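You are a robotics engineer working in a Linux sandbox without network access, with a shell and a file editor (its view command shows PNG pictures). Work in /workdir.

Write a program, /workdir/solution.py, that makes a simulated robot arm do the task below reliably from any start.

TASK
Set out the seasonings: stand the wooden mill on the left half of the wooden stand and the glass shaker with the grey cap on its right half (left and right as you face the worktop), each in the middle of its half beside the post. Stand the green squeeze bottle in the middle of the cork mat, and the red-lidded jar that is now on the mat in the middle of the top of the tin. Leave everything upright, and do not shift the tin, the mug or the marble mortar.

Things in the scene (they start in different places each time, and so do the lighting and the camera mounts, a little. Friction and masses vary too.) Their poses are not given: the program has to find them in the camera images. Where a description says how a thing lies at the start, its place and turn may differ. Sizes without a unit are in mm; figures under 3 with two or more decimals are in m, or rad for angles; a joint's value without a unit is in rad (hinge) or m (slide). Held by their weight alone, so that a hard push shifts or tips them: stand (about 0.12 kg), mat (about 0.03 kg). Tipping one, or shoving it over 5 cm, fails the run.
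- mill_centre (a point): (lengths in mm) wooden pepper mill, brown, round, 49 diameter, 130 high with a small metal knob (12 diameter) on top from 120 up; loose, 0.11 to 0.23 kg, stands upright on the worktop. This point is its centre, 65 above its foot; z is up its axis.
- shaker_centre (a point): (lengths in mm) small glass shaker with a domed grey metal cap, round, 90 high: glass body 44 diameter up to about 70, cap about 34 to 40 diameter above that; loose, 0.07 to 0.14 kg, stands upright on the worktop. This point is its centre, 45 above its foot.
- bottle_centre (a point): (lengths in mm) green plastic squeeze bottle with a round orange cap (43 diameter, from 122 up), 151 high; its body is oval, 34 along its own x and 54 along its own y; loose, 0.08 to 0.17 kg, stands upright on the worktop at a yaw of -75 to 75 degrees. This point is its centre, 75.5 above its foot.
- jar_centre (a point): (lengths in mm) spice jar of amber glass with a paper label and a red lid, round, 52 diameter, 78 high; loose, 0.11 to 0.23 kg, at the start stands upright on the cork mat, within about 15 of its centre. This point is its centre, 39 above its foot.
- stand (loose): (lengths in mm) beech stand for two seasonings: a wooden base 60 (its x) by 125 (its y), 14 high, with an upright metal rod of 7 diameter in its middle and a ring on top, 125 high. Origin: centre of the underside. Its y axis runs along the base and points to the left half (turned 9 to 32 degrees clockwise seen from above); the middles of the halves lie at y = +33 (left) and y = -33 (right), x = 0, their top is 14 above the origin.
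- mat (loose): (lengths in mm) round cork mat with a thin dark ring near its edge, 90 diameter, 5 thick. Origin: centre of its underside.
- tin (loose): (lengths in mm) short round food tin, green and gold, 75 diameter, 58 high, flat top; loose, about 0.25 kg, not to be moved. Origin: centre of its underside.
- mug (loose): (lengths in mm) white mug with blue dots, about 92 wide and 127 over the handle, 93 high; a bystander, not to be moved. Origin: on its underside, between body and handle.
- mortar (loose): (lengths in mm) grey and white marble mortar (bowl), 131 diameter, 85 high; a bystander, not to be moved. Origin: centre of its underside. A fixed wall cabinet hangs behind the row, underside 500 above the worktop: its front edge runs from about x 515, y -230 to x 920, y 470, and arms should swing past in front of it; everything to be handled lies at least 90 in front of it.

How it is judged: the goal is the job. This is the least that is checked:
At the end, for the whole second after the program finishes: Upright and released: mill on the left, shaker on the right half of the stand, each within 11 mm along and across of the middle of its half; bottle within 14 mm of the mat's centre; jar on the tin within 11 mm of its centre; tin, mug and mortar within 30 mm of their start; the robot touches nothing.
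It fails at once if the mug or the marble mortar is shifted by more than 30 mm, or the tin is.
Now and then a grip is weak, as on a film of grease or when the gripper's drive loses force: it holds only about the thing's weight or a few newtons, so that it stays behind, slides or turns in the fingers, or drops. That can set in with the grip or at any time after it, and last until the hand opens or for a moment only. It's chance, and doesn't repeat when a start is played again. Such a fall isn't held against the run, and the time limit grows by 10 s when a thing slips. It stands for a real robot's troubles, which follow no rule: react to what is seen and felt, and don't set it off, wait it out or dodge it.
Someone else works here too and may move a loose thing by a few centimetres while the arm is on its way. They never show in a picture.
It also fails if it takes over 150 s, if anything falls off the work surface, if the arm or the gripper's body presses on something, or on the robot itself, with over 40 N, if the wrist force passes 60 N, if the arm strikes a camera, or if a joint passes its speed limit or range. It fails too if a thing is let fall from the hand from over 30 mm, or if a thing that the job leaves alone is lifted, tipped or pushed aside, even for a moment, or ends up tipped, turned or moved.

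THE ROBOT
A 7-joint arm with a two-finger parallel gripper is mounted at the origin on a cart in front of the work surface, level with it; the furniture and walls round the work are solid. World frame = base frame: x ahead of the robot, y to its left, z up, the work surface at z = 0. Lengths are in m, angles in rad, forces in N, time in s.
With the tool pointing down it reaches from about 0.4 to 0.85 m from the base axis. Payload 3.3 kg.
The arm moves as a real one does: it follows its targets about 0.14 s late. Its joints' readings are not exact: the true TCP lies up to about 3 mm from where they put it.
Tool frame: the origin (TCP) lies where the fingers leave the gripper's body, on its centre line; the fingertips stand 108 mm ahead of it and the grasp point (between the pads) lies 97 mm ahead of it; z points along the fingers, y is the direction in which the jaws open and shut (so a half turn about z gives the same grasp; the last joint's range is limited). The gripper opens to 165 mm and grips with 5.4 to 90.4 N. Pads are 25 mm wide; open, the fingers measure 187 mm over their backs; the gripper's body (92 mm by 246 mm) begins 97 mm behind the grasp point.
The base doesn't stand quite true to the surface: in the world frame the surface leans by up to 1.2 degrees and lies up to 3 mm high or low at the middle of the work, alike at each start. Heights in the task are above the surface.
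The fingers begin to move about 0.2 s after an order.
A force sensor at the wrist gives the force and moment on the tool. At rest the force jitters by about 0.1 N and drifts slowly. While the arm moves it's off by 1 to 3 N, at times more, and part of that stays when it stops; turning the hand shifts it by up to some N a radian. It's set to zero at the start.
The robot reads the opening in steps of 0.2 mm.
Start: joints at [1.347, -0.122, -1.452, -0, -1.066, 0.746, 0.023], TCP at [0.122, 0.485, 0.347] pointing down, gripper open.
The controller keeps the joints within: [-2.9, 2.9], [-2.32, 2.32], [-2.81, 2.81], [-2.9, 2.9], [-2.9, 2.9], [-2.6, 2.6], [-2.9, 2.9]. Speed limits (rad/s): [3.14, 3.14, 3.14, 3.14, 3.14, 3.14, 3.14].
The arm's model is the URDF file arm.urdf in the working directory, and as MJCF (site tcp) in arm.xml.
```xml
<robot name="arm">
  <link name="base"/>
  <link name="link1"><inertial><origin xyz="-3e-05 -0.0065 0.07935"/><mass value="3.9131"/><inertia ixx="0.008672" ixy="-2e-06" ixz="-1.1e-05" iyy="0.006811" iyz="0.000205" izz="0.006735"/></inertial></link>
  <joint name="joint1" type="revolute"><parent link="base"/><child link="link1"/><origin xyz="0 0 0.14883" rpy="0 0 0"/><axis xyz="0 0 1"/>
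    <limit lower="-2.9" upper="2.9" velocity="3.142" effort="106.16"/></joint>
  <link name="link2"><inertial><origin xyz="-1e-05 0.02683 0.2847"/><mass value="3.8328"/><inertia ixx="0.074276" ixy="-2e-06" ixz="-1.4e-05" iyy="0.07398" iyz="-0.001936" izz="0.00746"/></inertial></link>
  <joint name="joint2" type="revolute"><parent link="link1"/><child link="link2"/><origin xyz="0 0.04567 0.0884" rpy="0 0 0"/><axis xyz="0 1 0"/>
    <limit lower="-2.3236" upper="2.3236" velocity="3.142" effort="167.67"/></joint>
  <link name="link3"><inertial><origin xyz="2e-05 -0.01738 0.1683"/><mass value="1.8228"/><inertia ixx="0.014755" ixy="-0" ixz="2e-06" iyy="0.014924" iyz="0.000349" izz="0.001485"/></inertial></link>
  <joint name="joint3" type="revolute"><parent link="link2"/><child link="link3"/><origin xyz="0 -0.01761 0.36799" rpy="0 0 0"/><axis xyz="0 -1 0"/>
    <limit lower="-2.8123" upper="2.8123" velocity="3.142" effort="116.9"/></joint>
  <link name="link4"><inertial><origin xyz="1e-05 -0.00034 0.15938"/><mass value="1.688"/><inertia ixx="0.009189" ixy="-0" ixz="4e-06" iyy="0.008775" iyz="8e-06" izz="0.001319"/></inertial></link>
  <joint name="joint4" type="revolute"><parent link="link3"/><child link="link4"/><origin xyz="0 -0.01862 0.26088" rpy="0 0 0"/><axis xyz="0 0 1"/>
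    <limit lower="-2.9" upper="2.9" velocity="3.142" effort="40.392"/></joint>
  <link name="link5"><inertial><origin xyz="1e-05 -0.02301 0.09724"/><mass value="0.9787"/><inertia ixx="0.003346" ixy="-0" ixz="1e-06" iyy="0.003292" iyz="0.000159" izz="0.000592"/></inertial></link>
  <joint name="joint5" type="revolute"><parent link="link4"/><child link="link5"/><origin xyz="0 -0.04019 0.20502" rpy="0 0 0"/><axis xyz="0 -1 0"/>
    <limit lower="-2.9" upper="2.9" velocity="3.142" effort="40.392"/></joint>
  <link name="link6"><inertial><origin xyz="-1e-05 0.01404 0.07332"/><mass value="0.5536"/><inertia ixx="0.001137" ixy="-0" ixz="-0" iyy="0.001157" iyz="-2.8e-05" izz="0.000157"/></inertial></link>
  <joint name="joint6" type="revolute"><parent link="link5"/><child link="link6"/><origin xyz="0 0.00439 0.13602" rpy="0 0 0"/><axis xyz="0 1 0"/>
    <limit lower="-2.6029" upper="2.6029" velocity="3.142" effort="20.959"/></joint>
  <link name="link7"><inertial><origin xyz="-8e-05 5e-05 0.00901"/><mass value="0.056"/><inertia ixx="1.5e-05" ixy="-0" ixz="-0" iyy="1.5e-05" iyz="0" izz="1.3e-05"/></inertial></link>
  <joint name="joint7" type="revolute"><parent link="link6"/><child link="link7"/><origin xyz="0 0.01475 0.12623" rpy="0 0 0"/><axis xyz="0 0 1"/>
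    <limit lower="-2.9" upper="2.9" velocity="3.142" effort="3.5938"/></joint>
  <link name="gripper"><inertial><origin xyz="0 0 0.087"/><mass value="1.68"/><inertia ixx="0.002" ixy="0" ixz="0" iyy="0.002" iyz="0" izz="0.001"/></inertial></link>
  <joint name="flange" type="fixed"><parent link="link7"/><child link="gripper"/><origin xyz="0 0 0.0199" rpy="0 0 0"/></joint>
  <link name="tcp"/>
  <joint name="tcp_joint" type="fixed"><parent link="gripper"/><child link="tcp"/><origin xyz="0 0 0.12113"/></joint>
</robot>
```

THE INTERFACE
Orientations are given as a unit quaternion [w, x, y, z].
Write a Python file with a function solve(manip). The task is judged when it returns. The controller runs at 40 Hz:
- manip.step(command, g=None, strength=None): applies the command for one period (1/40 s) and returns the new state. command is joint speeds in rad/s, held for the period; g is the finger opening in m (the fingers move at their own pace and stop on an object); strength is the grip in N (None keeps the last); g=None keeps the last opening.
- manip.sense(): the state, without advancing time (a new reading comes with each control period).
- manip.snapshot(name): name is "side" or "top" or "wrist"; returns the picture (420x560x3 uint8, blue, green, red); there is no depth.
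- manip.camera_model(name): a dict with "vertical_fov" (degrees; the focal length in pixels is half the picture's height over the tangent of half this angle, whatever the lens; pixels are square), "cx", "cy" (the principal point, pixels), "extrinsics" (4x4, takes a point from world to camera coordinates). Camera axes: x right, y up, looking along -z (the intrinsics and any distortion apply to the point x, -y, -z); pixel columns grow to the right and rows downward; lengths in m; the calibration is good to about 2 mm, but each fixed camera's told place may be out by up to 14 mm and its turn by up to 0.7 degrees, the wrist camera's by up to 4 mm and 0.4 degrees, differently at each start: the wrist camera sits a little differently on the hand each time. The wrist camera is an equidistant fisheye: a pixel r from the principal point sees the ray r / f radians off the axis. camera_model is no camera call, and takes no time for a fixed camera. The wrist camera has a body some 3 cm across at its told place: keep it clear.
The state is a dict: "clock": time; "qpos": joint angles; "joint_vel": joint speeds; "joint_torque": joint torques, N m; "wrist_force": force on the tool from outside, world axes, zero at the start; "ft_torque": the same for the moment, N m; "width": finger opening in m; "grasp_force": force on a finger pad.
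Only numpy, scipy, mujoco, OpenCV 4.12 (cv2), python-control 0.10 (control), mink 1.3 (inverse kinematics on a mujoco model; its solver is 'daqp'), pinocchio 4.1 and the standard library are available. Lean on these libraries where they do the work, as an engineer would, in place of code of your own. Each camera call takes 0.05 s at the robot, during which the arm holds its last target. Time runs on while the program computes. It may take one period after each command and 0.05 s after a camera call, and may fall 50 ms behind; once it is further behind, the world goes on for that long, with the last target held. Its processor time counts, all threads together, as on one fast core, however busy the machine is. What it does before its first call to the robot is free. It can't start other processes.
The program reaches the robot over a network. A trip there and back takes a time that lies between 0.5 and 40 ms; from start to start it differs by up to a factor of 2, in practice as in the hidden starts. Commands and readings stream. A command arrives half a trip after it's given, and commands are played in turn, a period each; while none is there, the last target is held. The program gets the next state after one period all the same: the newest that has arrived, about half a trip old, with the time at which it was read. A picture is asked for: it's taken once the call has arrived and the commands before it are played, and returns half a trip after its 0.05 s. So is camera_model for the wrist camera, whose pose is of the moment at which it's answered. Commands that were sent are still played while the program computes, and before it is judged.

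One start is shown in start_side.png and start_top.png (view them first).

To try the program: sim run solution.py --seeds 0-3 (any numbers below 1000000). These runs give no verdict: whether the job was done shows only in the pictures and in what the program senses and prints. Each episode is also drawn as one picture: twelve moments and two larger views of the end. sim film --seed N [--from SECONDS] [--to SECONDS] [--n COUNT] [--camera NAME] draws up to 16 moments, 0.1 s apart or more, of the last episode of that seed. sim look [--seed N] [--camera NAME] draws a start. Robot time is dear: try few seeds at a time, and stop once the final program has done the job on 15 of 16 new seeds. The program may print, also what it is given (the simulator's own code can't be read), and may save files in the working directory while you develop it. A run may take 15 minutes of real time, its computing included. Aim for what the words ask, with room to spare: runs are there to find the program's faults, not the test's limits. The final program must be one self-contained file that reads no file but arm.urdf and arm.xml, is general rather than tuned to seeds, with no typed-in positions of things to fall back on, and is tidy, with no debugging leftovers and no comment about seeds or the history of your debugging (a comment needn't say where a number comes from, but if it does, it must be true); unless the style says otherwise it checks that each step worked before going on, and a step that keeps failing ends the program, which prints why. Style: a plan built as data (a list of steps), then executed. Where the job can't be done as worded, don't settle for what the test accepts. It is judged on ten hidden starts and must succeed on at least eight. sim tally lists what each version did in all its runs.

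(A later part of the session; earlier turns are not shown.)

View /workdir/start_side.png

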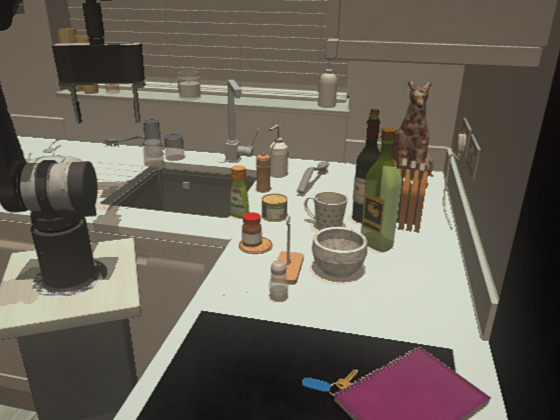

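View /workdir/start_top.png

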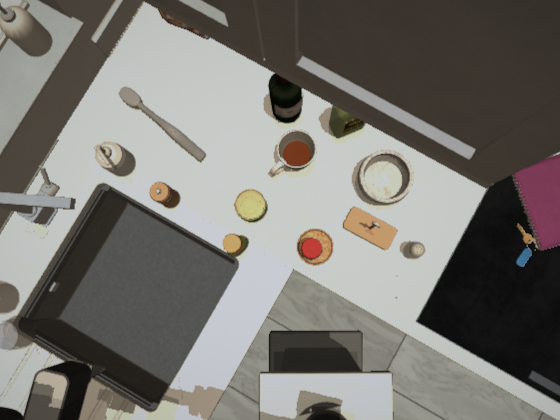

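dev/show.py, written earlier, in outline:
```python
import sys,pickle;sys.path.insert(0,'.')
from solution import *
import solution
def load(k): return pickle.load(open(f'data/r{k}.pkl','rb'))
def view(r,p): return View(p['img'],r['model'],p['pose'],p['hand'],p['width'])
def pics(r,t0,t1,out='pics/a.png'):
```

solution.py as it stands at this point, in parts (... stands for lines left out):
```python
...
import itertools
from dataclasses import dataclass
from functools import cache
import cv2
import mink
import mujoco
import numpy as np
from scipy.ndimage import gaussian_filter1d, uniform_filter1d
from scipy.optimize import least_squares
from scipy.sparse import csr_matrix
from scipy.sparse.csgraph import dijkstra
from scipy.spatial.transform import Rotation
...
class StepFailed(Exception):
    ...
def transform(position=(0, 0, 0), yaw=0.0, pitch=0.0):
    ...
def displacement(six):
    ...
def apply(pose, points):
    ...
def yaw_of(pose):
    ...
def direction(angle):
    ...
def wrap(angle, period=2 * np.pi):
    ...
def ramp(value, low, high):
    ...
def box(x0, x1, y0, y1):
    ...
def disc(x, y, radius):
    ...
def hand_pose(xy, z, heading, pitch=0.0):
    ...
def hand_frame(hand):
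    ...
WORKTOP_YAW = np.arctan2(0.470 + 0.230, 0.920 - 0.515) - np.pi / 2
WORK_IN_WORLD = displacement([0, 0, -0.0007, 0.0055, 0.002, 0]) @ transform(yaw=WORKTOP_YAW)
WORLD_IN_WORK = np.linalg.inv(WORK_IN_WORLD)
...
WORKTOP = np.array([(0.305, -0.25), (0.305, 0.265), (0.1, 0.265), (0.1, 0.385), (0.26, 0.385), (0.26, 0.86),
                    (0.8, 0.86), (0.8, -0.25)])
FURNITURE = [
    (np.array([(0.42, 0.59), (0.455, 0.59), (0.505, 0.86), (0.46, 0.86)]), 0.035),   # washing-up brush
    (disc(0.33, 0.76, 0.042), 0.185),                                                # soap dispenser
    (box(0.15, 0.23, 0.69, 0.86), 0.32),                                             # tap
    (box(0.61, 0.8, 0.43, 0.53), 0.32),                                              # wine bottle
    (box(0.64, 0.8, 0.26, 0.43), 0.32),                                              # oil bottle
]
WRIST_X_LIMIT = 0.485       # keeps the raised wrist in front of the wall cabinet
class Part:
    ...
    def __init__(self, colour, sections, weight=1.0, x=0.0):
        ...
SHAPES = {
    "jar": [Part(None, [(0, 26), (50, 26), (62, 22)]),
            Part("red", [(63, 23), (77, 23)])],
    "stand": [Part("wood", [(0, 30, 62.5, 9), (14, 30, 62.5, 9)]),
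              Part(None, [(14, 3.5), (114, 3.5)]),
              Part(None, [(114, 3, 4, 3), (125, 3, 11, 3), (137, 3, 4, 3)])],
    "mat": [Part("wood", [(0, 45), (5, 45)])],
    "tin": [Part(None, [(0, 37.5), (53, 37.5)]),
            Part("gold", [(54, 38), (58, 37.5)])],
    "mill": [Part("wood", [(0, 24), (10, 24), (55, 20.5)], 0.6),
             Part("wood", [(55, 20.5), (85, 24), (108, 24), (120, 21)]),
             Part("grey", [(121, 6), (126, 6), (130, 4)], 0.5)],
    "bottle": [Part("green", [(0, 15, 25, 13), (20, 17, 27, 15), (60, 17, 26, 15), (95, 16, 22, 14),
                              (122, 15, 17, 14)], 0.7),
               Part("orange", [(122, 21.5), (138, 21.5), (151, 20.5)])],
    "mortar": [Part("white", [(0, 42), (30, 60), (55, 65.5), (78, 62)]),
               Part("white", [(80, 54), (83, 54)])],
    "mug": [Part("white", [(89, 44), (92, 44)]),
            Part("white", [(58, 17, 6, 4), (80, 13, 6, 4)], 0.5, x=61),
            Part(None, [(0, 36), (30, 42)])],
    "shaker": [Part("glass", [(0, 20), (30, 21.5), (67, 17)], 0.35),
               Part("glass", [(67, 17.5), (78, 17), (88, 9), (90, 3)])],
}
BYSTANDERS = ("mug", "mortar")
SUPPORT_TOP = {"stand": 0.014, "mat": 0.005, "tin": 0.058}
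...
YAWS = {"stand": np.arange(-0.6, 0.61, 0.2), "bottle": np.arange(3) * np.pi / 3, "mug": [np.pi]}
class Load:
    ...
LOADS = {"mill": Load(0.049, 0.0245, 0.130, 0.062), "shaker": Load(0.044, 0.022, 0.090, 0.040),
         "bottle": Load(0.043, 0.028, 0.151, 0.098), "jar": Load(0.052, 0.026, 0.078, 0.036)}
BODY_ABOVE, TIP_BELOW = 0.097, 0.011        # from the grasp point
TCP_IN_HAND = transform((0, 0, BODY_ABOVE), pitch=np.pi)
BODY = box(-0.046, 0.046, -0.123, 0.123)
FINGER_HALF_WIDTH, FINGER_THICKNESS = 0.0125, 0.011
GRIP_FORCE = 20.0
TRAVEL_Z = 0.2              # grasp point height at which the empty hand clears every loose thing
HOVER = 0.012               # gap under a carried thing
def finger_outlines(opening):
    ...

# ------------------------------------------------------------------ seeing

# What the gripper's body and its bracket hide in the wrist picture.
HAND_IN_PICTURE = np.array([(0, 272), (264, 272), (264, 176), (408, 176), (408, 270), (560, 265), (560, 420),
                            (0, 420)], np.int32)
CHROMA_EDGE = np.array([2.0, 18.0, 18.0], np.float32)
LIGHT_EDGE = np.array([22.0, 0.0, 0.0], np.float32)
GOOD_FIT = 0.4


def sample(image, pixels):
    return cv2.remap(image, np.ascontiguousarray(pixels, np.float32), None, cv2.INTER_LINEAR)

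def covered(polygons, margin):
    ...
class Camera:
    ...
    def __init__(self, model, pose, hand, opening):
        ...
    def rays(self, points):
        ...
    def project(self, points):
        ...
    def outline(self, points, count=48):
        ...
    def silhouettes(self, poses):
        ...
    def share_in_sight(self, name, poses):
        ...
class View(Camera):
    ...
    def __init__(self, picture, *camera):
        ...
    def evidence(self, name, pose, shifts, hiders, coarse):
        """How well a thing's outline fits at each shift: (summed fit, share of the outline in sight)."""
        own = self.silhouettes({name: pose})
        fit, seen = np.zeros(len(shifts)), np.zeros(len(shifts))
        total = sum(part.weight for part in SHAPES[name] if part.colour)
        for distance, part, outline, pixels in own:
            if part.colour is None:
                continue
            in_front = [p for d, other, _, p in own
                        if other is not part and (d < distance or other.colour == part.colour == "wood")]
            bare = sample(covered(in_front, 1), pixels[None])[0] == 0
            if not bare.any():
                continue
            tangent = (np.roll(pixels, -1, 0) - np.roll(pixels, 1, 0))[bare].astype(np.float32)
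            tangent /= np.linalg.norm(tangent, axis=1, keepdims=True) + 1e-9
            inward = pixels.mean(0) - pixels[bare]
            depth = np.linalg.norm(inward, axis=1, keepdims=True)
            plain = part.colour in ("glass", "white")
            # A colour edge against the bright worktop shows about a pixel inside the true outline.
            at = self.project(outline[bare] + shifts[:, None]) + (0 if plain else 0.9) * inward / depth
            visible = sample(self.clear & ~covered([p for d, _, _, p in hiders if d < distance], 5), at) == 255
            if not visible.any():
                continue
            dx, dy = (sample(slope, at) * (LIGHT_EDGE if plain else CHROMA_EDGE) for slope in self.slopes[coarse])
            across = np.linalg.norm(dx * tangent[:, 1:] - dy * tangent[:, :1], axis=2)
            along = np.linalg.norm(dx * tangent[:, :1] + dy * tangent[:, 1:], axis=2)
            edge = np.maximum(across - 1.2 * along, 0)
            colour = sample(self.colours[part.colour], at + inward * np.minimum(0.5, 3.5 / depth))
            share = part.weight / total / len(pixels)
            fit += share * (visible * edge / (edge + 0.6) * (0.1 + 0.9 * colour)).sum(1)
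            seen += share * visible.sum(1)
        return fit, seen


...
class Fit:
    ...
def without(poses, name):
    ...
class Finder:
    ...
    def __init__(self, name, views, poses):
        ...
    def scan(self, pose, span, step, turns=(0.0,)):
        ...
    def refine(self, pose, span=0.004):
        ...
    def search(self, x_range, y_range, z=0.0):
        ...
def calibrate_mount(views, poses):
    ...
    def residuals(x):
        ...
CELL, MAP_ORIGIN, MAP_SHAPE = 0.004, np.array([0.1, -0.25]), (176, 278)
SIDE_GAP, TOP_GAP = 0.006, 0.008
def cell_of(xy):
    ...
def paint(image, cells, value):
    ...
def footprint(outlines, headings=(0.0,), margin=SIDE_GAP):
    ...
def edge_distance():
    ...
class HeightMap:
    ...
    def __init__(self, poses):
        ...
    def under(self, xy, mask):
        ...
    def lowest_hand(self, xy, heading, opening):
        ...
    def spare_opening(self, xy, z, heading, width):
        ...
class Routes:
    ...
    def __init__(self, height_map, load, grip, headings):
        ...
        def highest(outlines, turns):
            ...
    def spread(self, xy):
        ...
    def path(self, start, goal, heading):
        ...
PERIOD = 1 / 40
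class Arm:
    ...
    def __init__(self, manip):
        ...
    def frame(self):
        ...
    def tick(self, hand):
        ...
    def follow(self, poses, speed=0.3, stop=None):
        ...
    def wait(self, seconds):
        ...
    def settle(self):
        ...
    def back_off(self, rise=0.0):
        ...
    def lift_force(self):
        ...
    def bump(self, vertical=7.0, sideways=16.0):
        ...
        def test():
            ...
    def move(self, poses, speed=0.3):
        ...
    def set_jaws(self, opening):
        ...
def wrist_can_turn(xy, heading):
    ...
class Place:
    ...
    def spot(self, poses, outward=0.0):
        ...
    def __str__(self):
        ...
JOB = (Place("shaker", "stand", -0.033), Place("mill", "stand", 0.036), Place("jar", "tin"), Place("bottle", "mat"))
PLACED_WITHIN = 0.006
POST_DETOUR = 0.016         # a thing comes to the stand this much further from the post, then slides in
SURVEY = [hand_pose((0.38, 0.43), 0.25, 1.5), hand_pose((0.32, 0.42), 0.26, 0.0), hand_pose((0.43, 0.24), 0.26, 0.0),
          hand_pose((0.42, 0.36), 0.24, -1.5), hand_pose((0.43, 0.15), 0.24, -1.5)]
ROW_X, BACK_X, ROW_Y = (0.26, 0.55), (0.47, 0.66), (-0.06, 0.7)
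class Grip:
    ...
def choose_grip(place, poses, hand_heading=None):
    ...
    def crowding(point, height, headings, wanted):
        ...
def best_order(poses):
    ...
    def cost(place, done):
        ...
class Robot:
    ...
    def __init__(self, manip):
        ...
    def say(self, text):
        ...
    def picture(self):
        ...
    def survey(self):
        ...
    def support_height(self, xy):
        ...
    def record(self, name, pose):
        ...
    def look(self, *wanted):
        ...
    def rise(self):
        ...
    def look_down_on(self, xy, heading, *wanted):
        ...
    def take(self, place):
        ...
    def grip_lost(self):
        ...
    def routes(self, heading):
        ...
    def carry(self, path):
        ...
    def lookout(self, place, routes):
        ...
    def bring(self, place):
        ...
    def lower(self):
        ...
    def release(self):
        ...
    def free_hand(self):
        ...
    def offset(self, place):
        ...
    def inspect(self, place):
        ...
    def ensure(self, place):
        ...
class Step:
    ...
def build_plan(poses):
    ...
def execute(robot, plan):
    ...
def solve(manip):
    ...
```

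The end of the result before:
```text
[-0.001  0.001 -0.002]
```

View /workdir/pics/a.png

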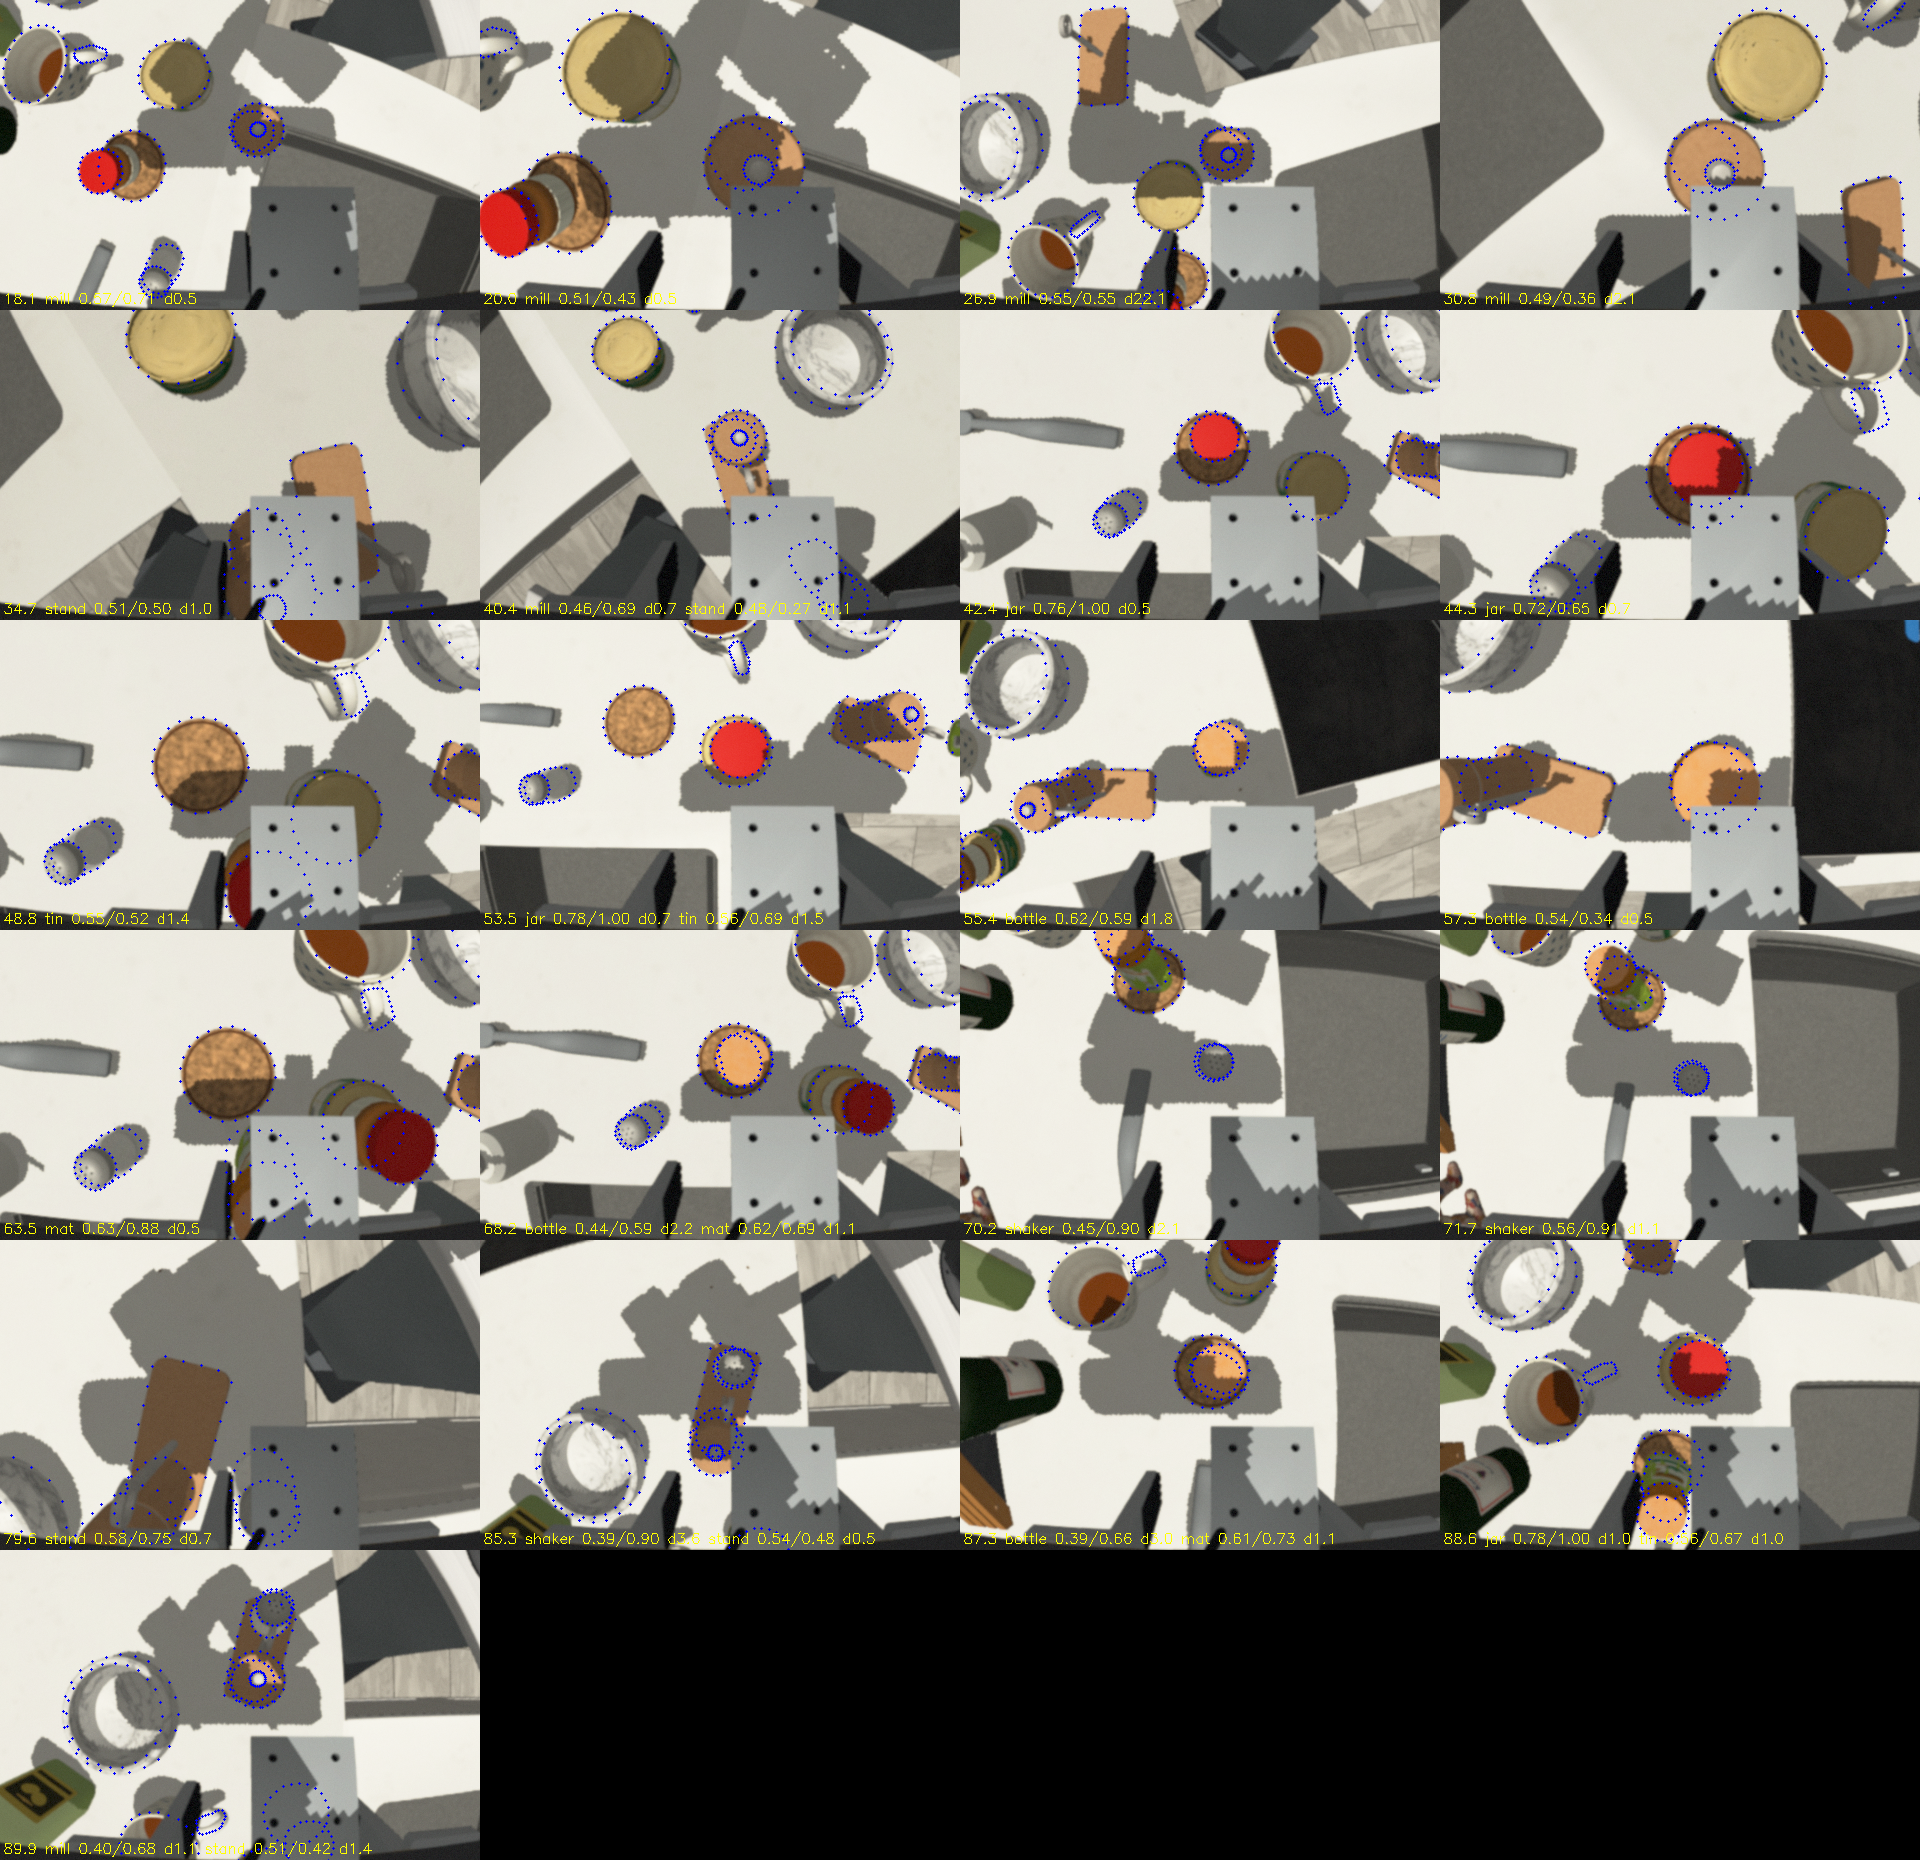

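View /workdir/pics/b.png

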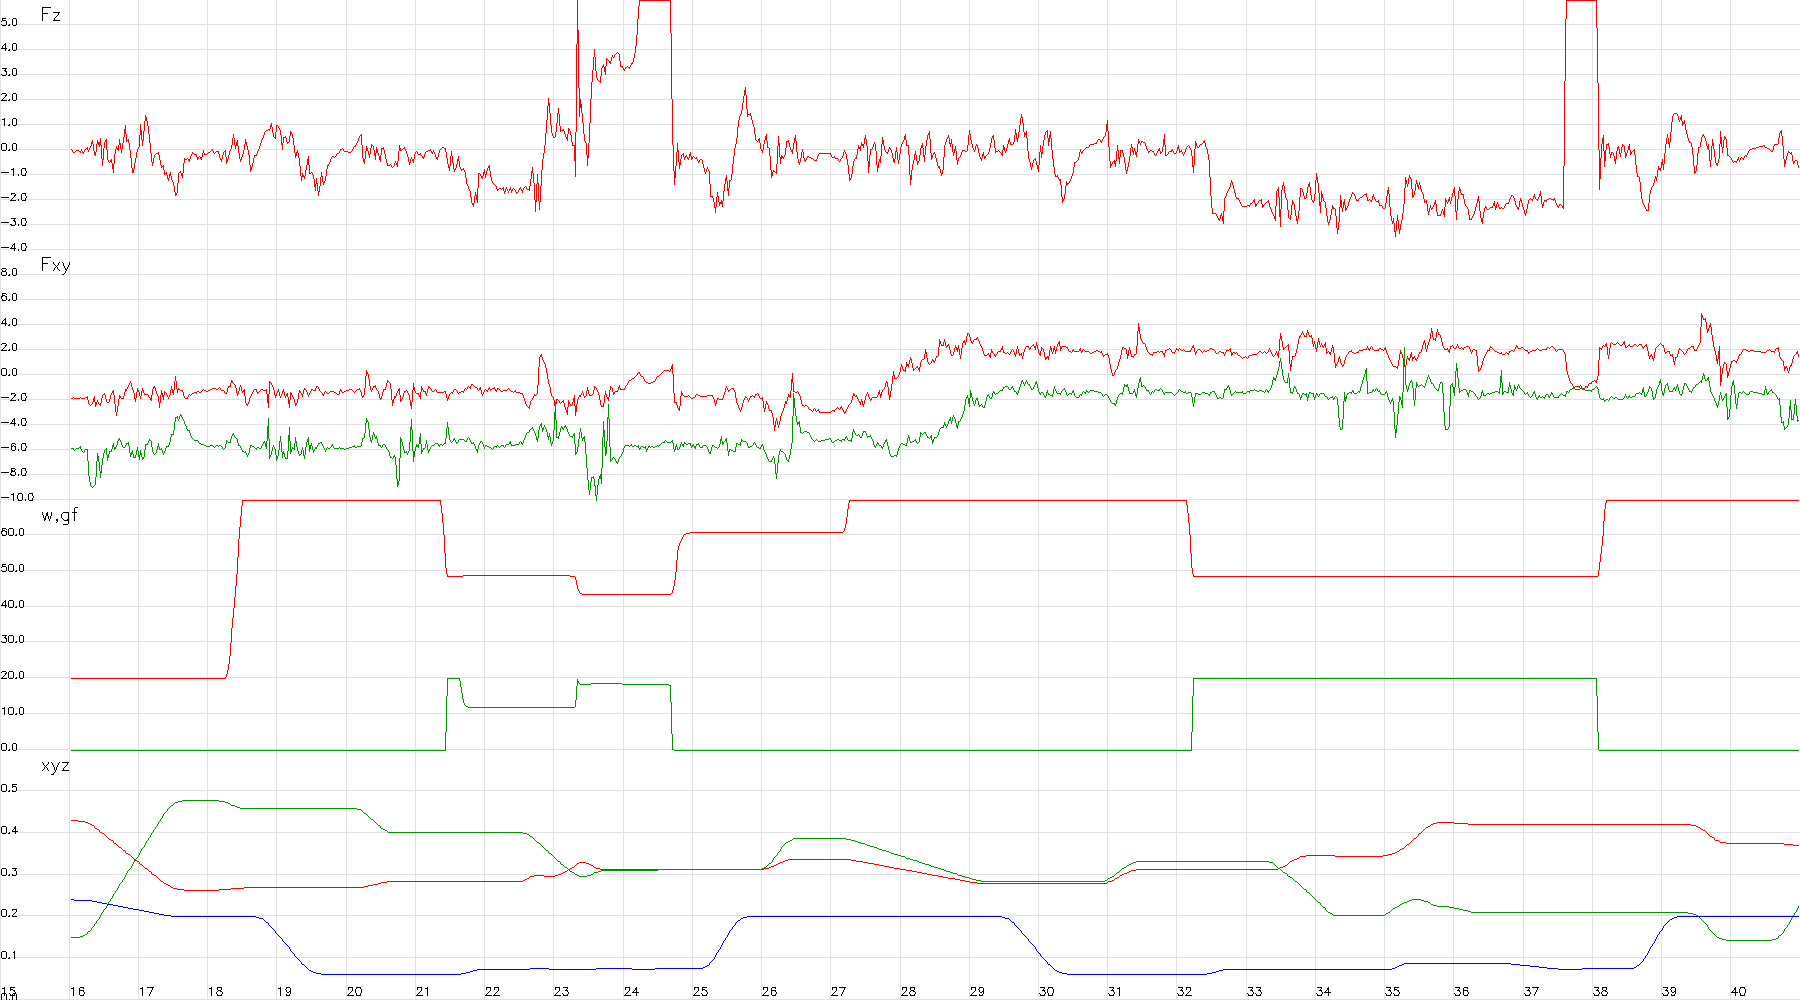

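```bash
cd /workdir; cat > dev/fz.py <<'E'
import sys;sys.path.insert(0,'dev')
from show import *
m=mujoco.MjModel.from_xml_path('arm.xml');d=mujoco.MjData(m)
for k in sys.argv[1:]:
    r=load(k);L=[l for l in r['log'] if l['hand'] is not None]
    F=np.array([l['wrist_force'][2] for l in L]);t=np.array([l['clock'] for l in L]);Z=[]
    for l in L: d.qpos[:]=l['qpos'];mujoco.mj_kinematics(m,d);Z.append(WORLD_IN_WORK[:3,:3]@d.site_xpos[0]+WORLD_IN_WORK[:3,3])
    Z=np.array(Z);H=np.array([l['hand'] for l in L])
    held=np.array([str(l['held']) for l in L])
    for n,g in itertools.groupby(range(len(L)),key=lambda i:held[i]):
        g=np.array(list(g))
        if n=='None':continue
        e=g[np.argmax(F[g]>2.5)] if (F[g]>2.5).any() else g[-1]
        c=np.arange(g[0]+32,e-2); w=np.median(F[c]); b=F[g[0]-22:g[0]-16].mean()
        az=np.gradient(np.gradient(uniform_filter1d(H[:,2],3)))/PERIOD**2
        out=[]
        for comp in (0,1):
            f=F+comp*1.8*np.roll(uniform_filter1d(az,3),6)-w
            out.append([uniform_filter1d(f,s)[c].max().round(2) for s in (1,3,5,8)])
        print(n,f't{t[g[0]]:.1f} base {b:.2f} w {b-w:.2f} width {L[g[3]]["width"]:.4f}',np.array(out).tolist(),'touch z',((Z[e,2]-.097)*1e3).round(1),Z[e,:2],'Fmax',F[g].max().round(1),'err',((Z[g[-25],:2]-H[g[-25],:2])*1e3).round(1), 'gf',np.ptp([L[i]['grasp_force'] for i in c]).round(2))
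E
python dev/fz.py 72780 85050; python dev/show.py 85050 56 73 15 100
```

View /workdir/pics/a.png

```text
mill t21.6 base -0.17 w 0.52 width 0.0486 [[2.74, 2.26, 1.88, 2.44], [2.66, 2.06, 1.9, 2.45]] touch z 74.6 [0.313 0.311] Fmax 12.4 err [0.2 1.8] gf 0.0
mill t32.3 base 0.01 w 2.12 width 0.0486 [[1.17, 0.9, 0.77, 0.77], [1.85, 1.37, 1.1, 0.77]] touch z 74.7 [0.421 0.209] Fmax 11.7 err [-0.2 -0.1] gf 0.0
jar t46.5 base -0.11 w 1.42 width 0.0515 [[1.15, 1.08, 1.01, 1.04], [1.0, 0.73, 0.55, 1.04]] touch z 94.0 [0.382 0.364] Fmax 10.8 err [-0.1  0.1] gf 0.0
bottle t58.8 base 0.16 w 1.53 width 0.0420 [[1.36, 0.87, 0.82, 0.66], [1.36, 0.78, 0.62, 0.66]] touch z 102.8 [0.421 0.48 ] Fmax 11.2 err [0.6 1. ] gf 0.0
shaker t75.4 base -0.08 w 0.88 width 0.0411 [[1.53, 1.11, 0.98, 0.95], [1.53, 1.05, 0.73, 0.95]] touch z 52.5 [0.399 0.144] Fmax 12.3 err [ 0.2 -0.6] gf 0.01
shaker t22.0 base 0.17 w 0.95 width 0.0411 [[1.09, 0.93, 0.77, 1.08], [1.09, 0.93, 0.77, 1.08]] touch z 52.5 [0.4  0.33] Fmax 11.0 err [ 0.5 -0.2] gf 0.01
jar t35.1 base 0.43 w 2.41 width 0.0513 [[2.01, 1.78, 1.49, 1.32], [1.21, 0.74, 0.54, 1.32]] touch z 93.3 [0.438 0.205] Fmax 11.6 err [1.2 0.2] gf 0.0
mill t49.3 base 0.03 w 1.51 width 0.0486 [[1.29, 1.2, 1.5, 1.45], [1.22, 1.1, 1.5, 1.45]] touch z 74.5 [0.398 0.4  ] Fmax 2.6 err [ 0.4 -0.5] gf 0.0
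bottle t62.6 base 0.08 w 1.29 width 0.0420 [[1.23, 1.05, 0.78, 1.45], [1.23, 1.05, 0.78, 1.45]] touch z 103.5 [0.437 0.516] Fmax 11.6 err [0.6 1. ] gf 0.0
[ 0.002  0.    -0.001]
```

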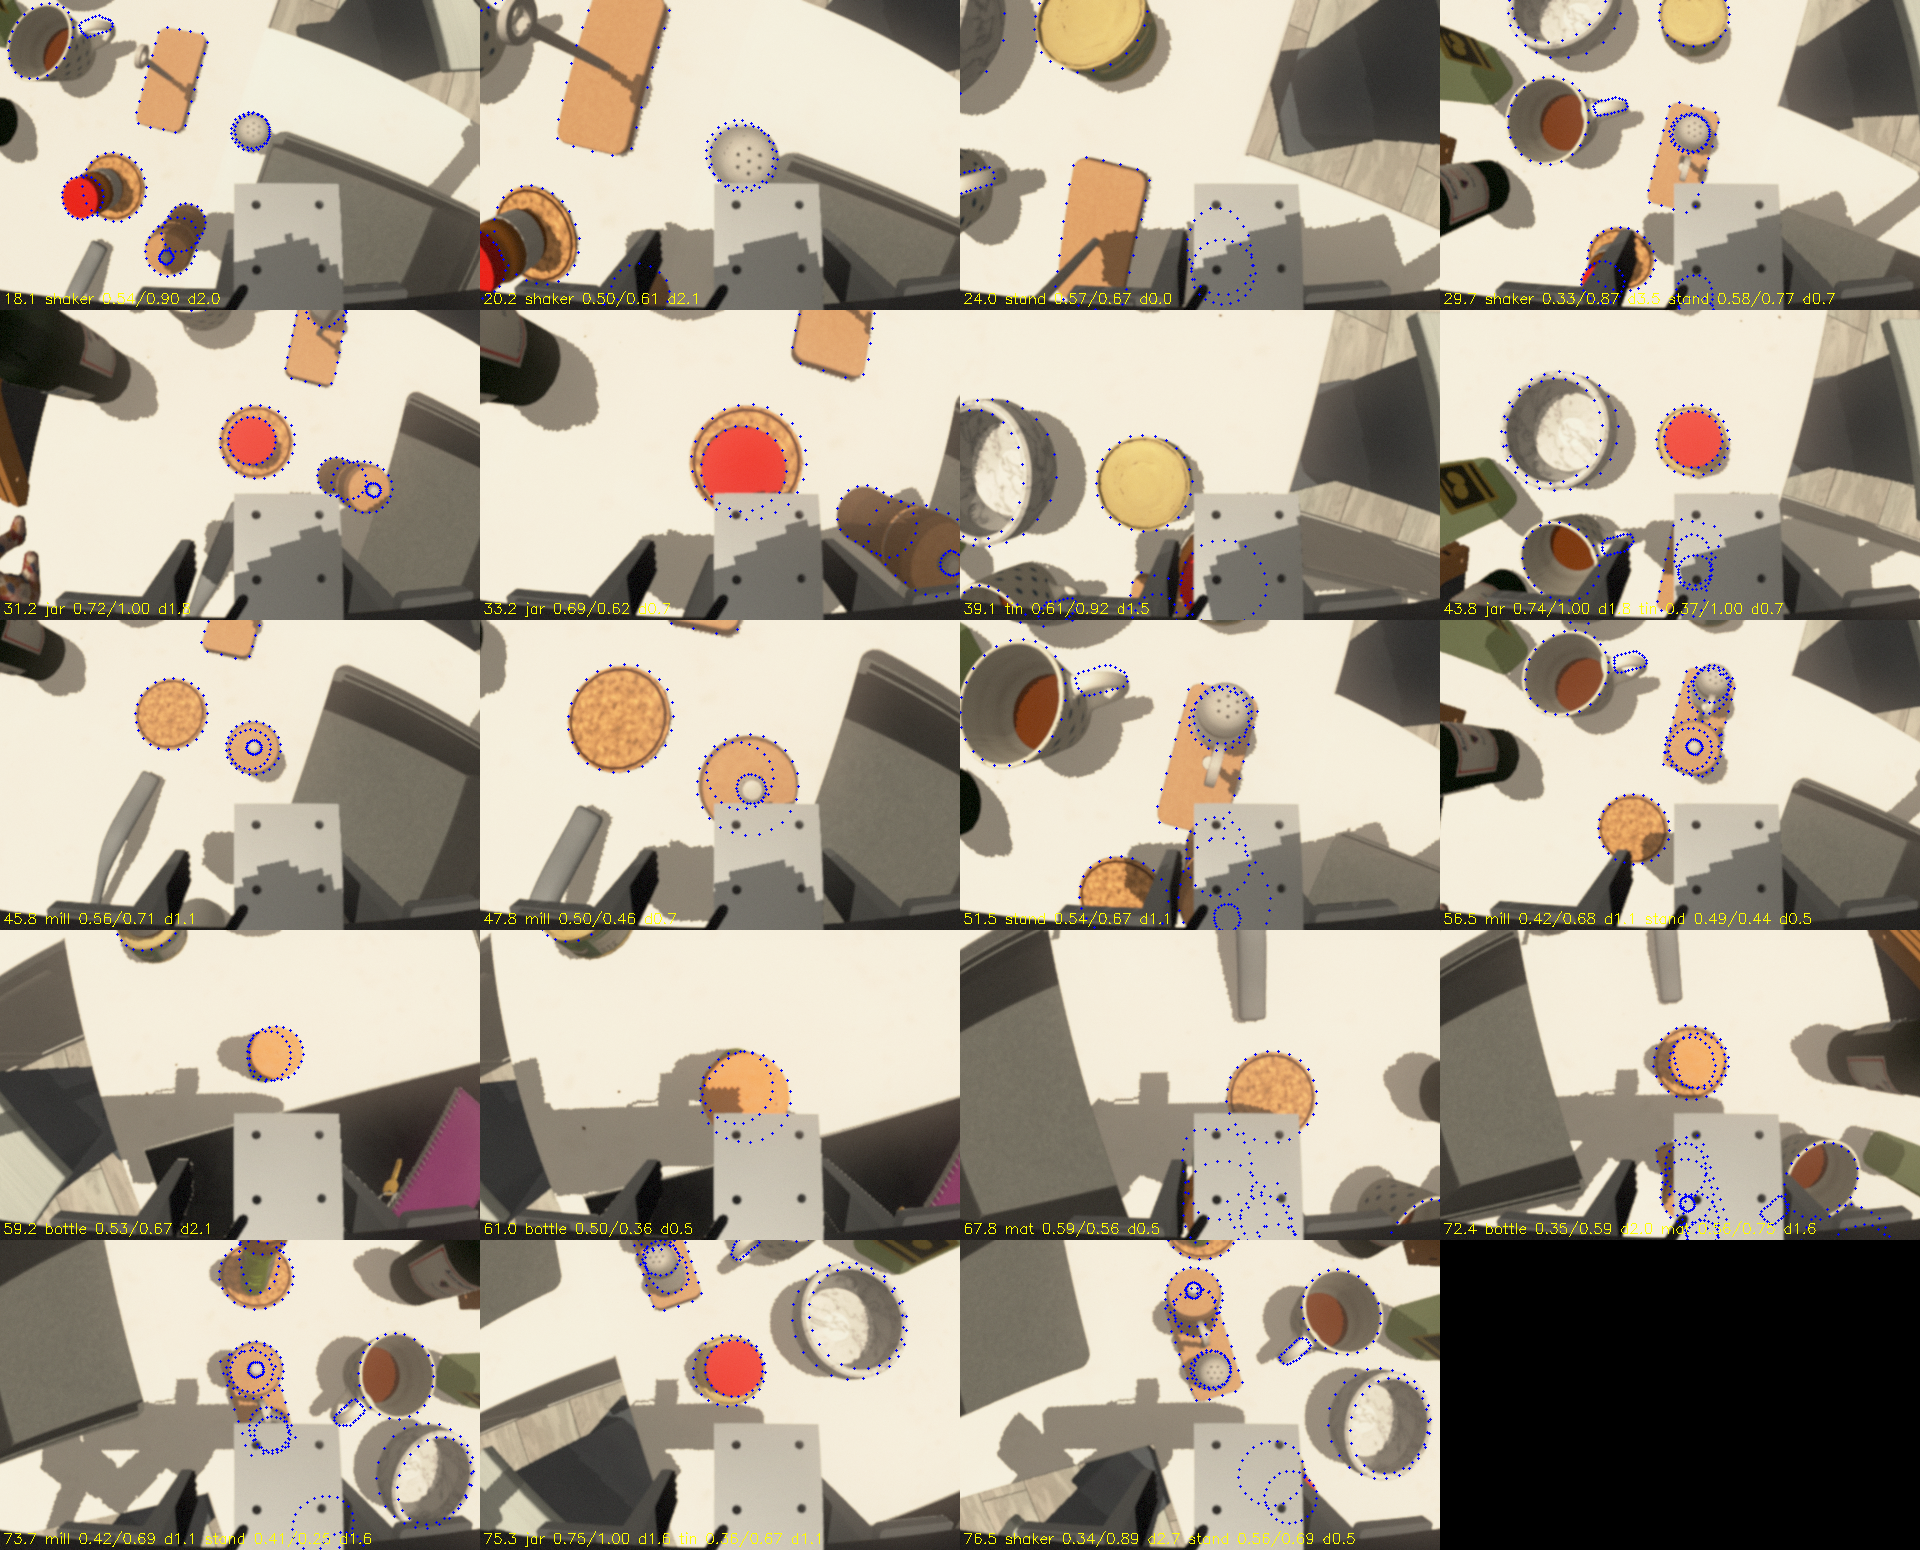

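```bash
cd /workdir; sed -i 's/LIGHT_EDGE = np.array(\[22.0, 0.0, 0.0\]/LIGHT_EDGE = np.array([22.0, 14.0, 14.0]/; s/np.minimum(0.5, 3.5 \/ depth)/np.minimum(0.5, 2.5 \/ depth)/' solution.py
cat > dev/shape2.py <<'E'
import sys;sys.path.insert(0,'dev')
from show import *
items=[];tiles=[]
for k in ('72780','85050'):
    r=load(k)
    for p in r['pics']:
        if 'after' in p and p['held']!='shaker':
            v=view(r,p);f=Finder('shaker',[v],p['after']);s=f.scan(p['after']['shaker'],0,.001)
            if s.seen>.55: items.append([f,p['after']['shaker'],p])
print(len(items))
mk=lambda p:[Part("glass",[(0,p[0]),(p[1],p[2]),(p[3],p[4]-.5)],.35),Part("glass",[(p[3],p[4]),(p[5],p[9]),(p[6],p[7]),(88,p[8]),(90,3)])]
p=np.array([20,30,21.5,67,17.5,77,82,14,9,17.])
def sc(p):
    SHAPES['shaker']=mk(p); return np.mean([f.scan(x,0,.001).score for f,x,_ in items])
for st in (1,1,.5):
    sc(p)
    for it in items: it[1]=it[0].refine(it[1]).pose
    b=sc(p);print(b)
    for i in range(len(p)):
        for d in (st,-st,2*st,-2*st):
            q=p.copy();q[i]+=d;s=sc(q)
            if s>b+.001:p,b=q,s
print(sc(p),p)
for f,x,pp in items:
    v=f.views[0][0];im=cv2.resize(pp['img'],None,fx=3,fy=3,interpolation=cv2.INTER_CUBIC)
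    for *_,px in v.silhouettes({'shaker':x}):
        for q in px[::2]: cv2.circle(im,tuple(map(int,np.round(q*3+1))),1,(255,0,0),-1)
    t=cv2.getRectSubPix(im,(270,270),tuple(map(float,v.project(apply(x,(0,0,.06)))*3)));cv2.putText(t,f"{pp['t']:.0f} {f.scan(x,0,.001).score:.2f} {(x-pp['before']['shaker'])[:2,3]*1e3}",(0,15),0,.5,(0,0,255));tiles.append(t)
tiles+=[tiles[0]*0]*(-len(tiles)%6)
cv2.imwrite('pics/a.png',np.vstack([np.hstack(tiles[i:i+6]) for i in range(0,len(tiles),6)]))
E
OMP_NUM_THREADS=1 python dev/shape2.py
```

View /workdir/pics/a.png

```text
16
0.5202403658119237
0.5310073503984645
0.5324005284512381
0.5324005284512381 [20.  28.  19.5 67.  17.5 77.  82.  14.   9.  17. ]
```

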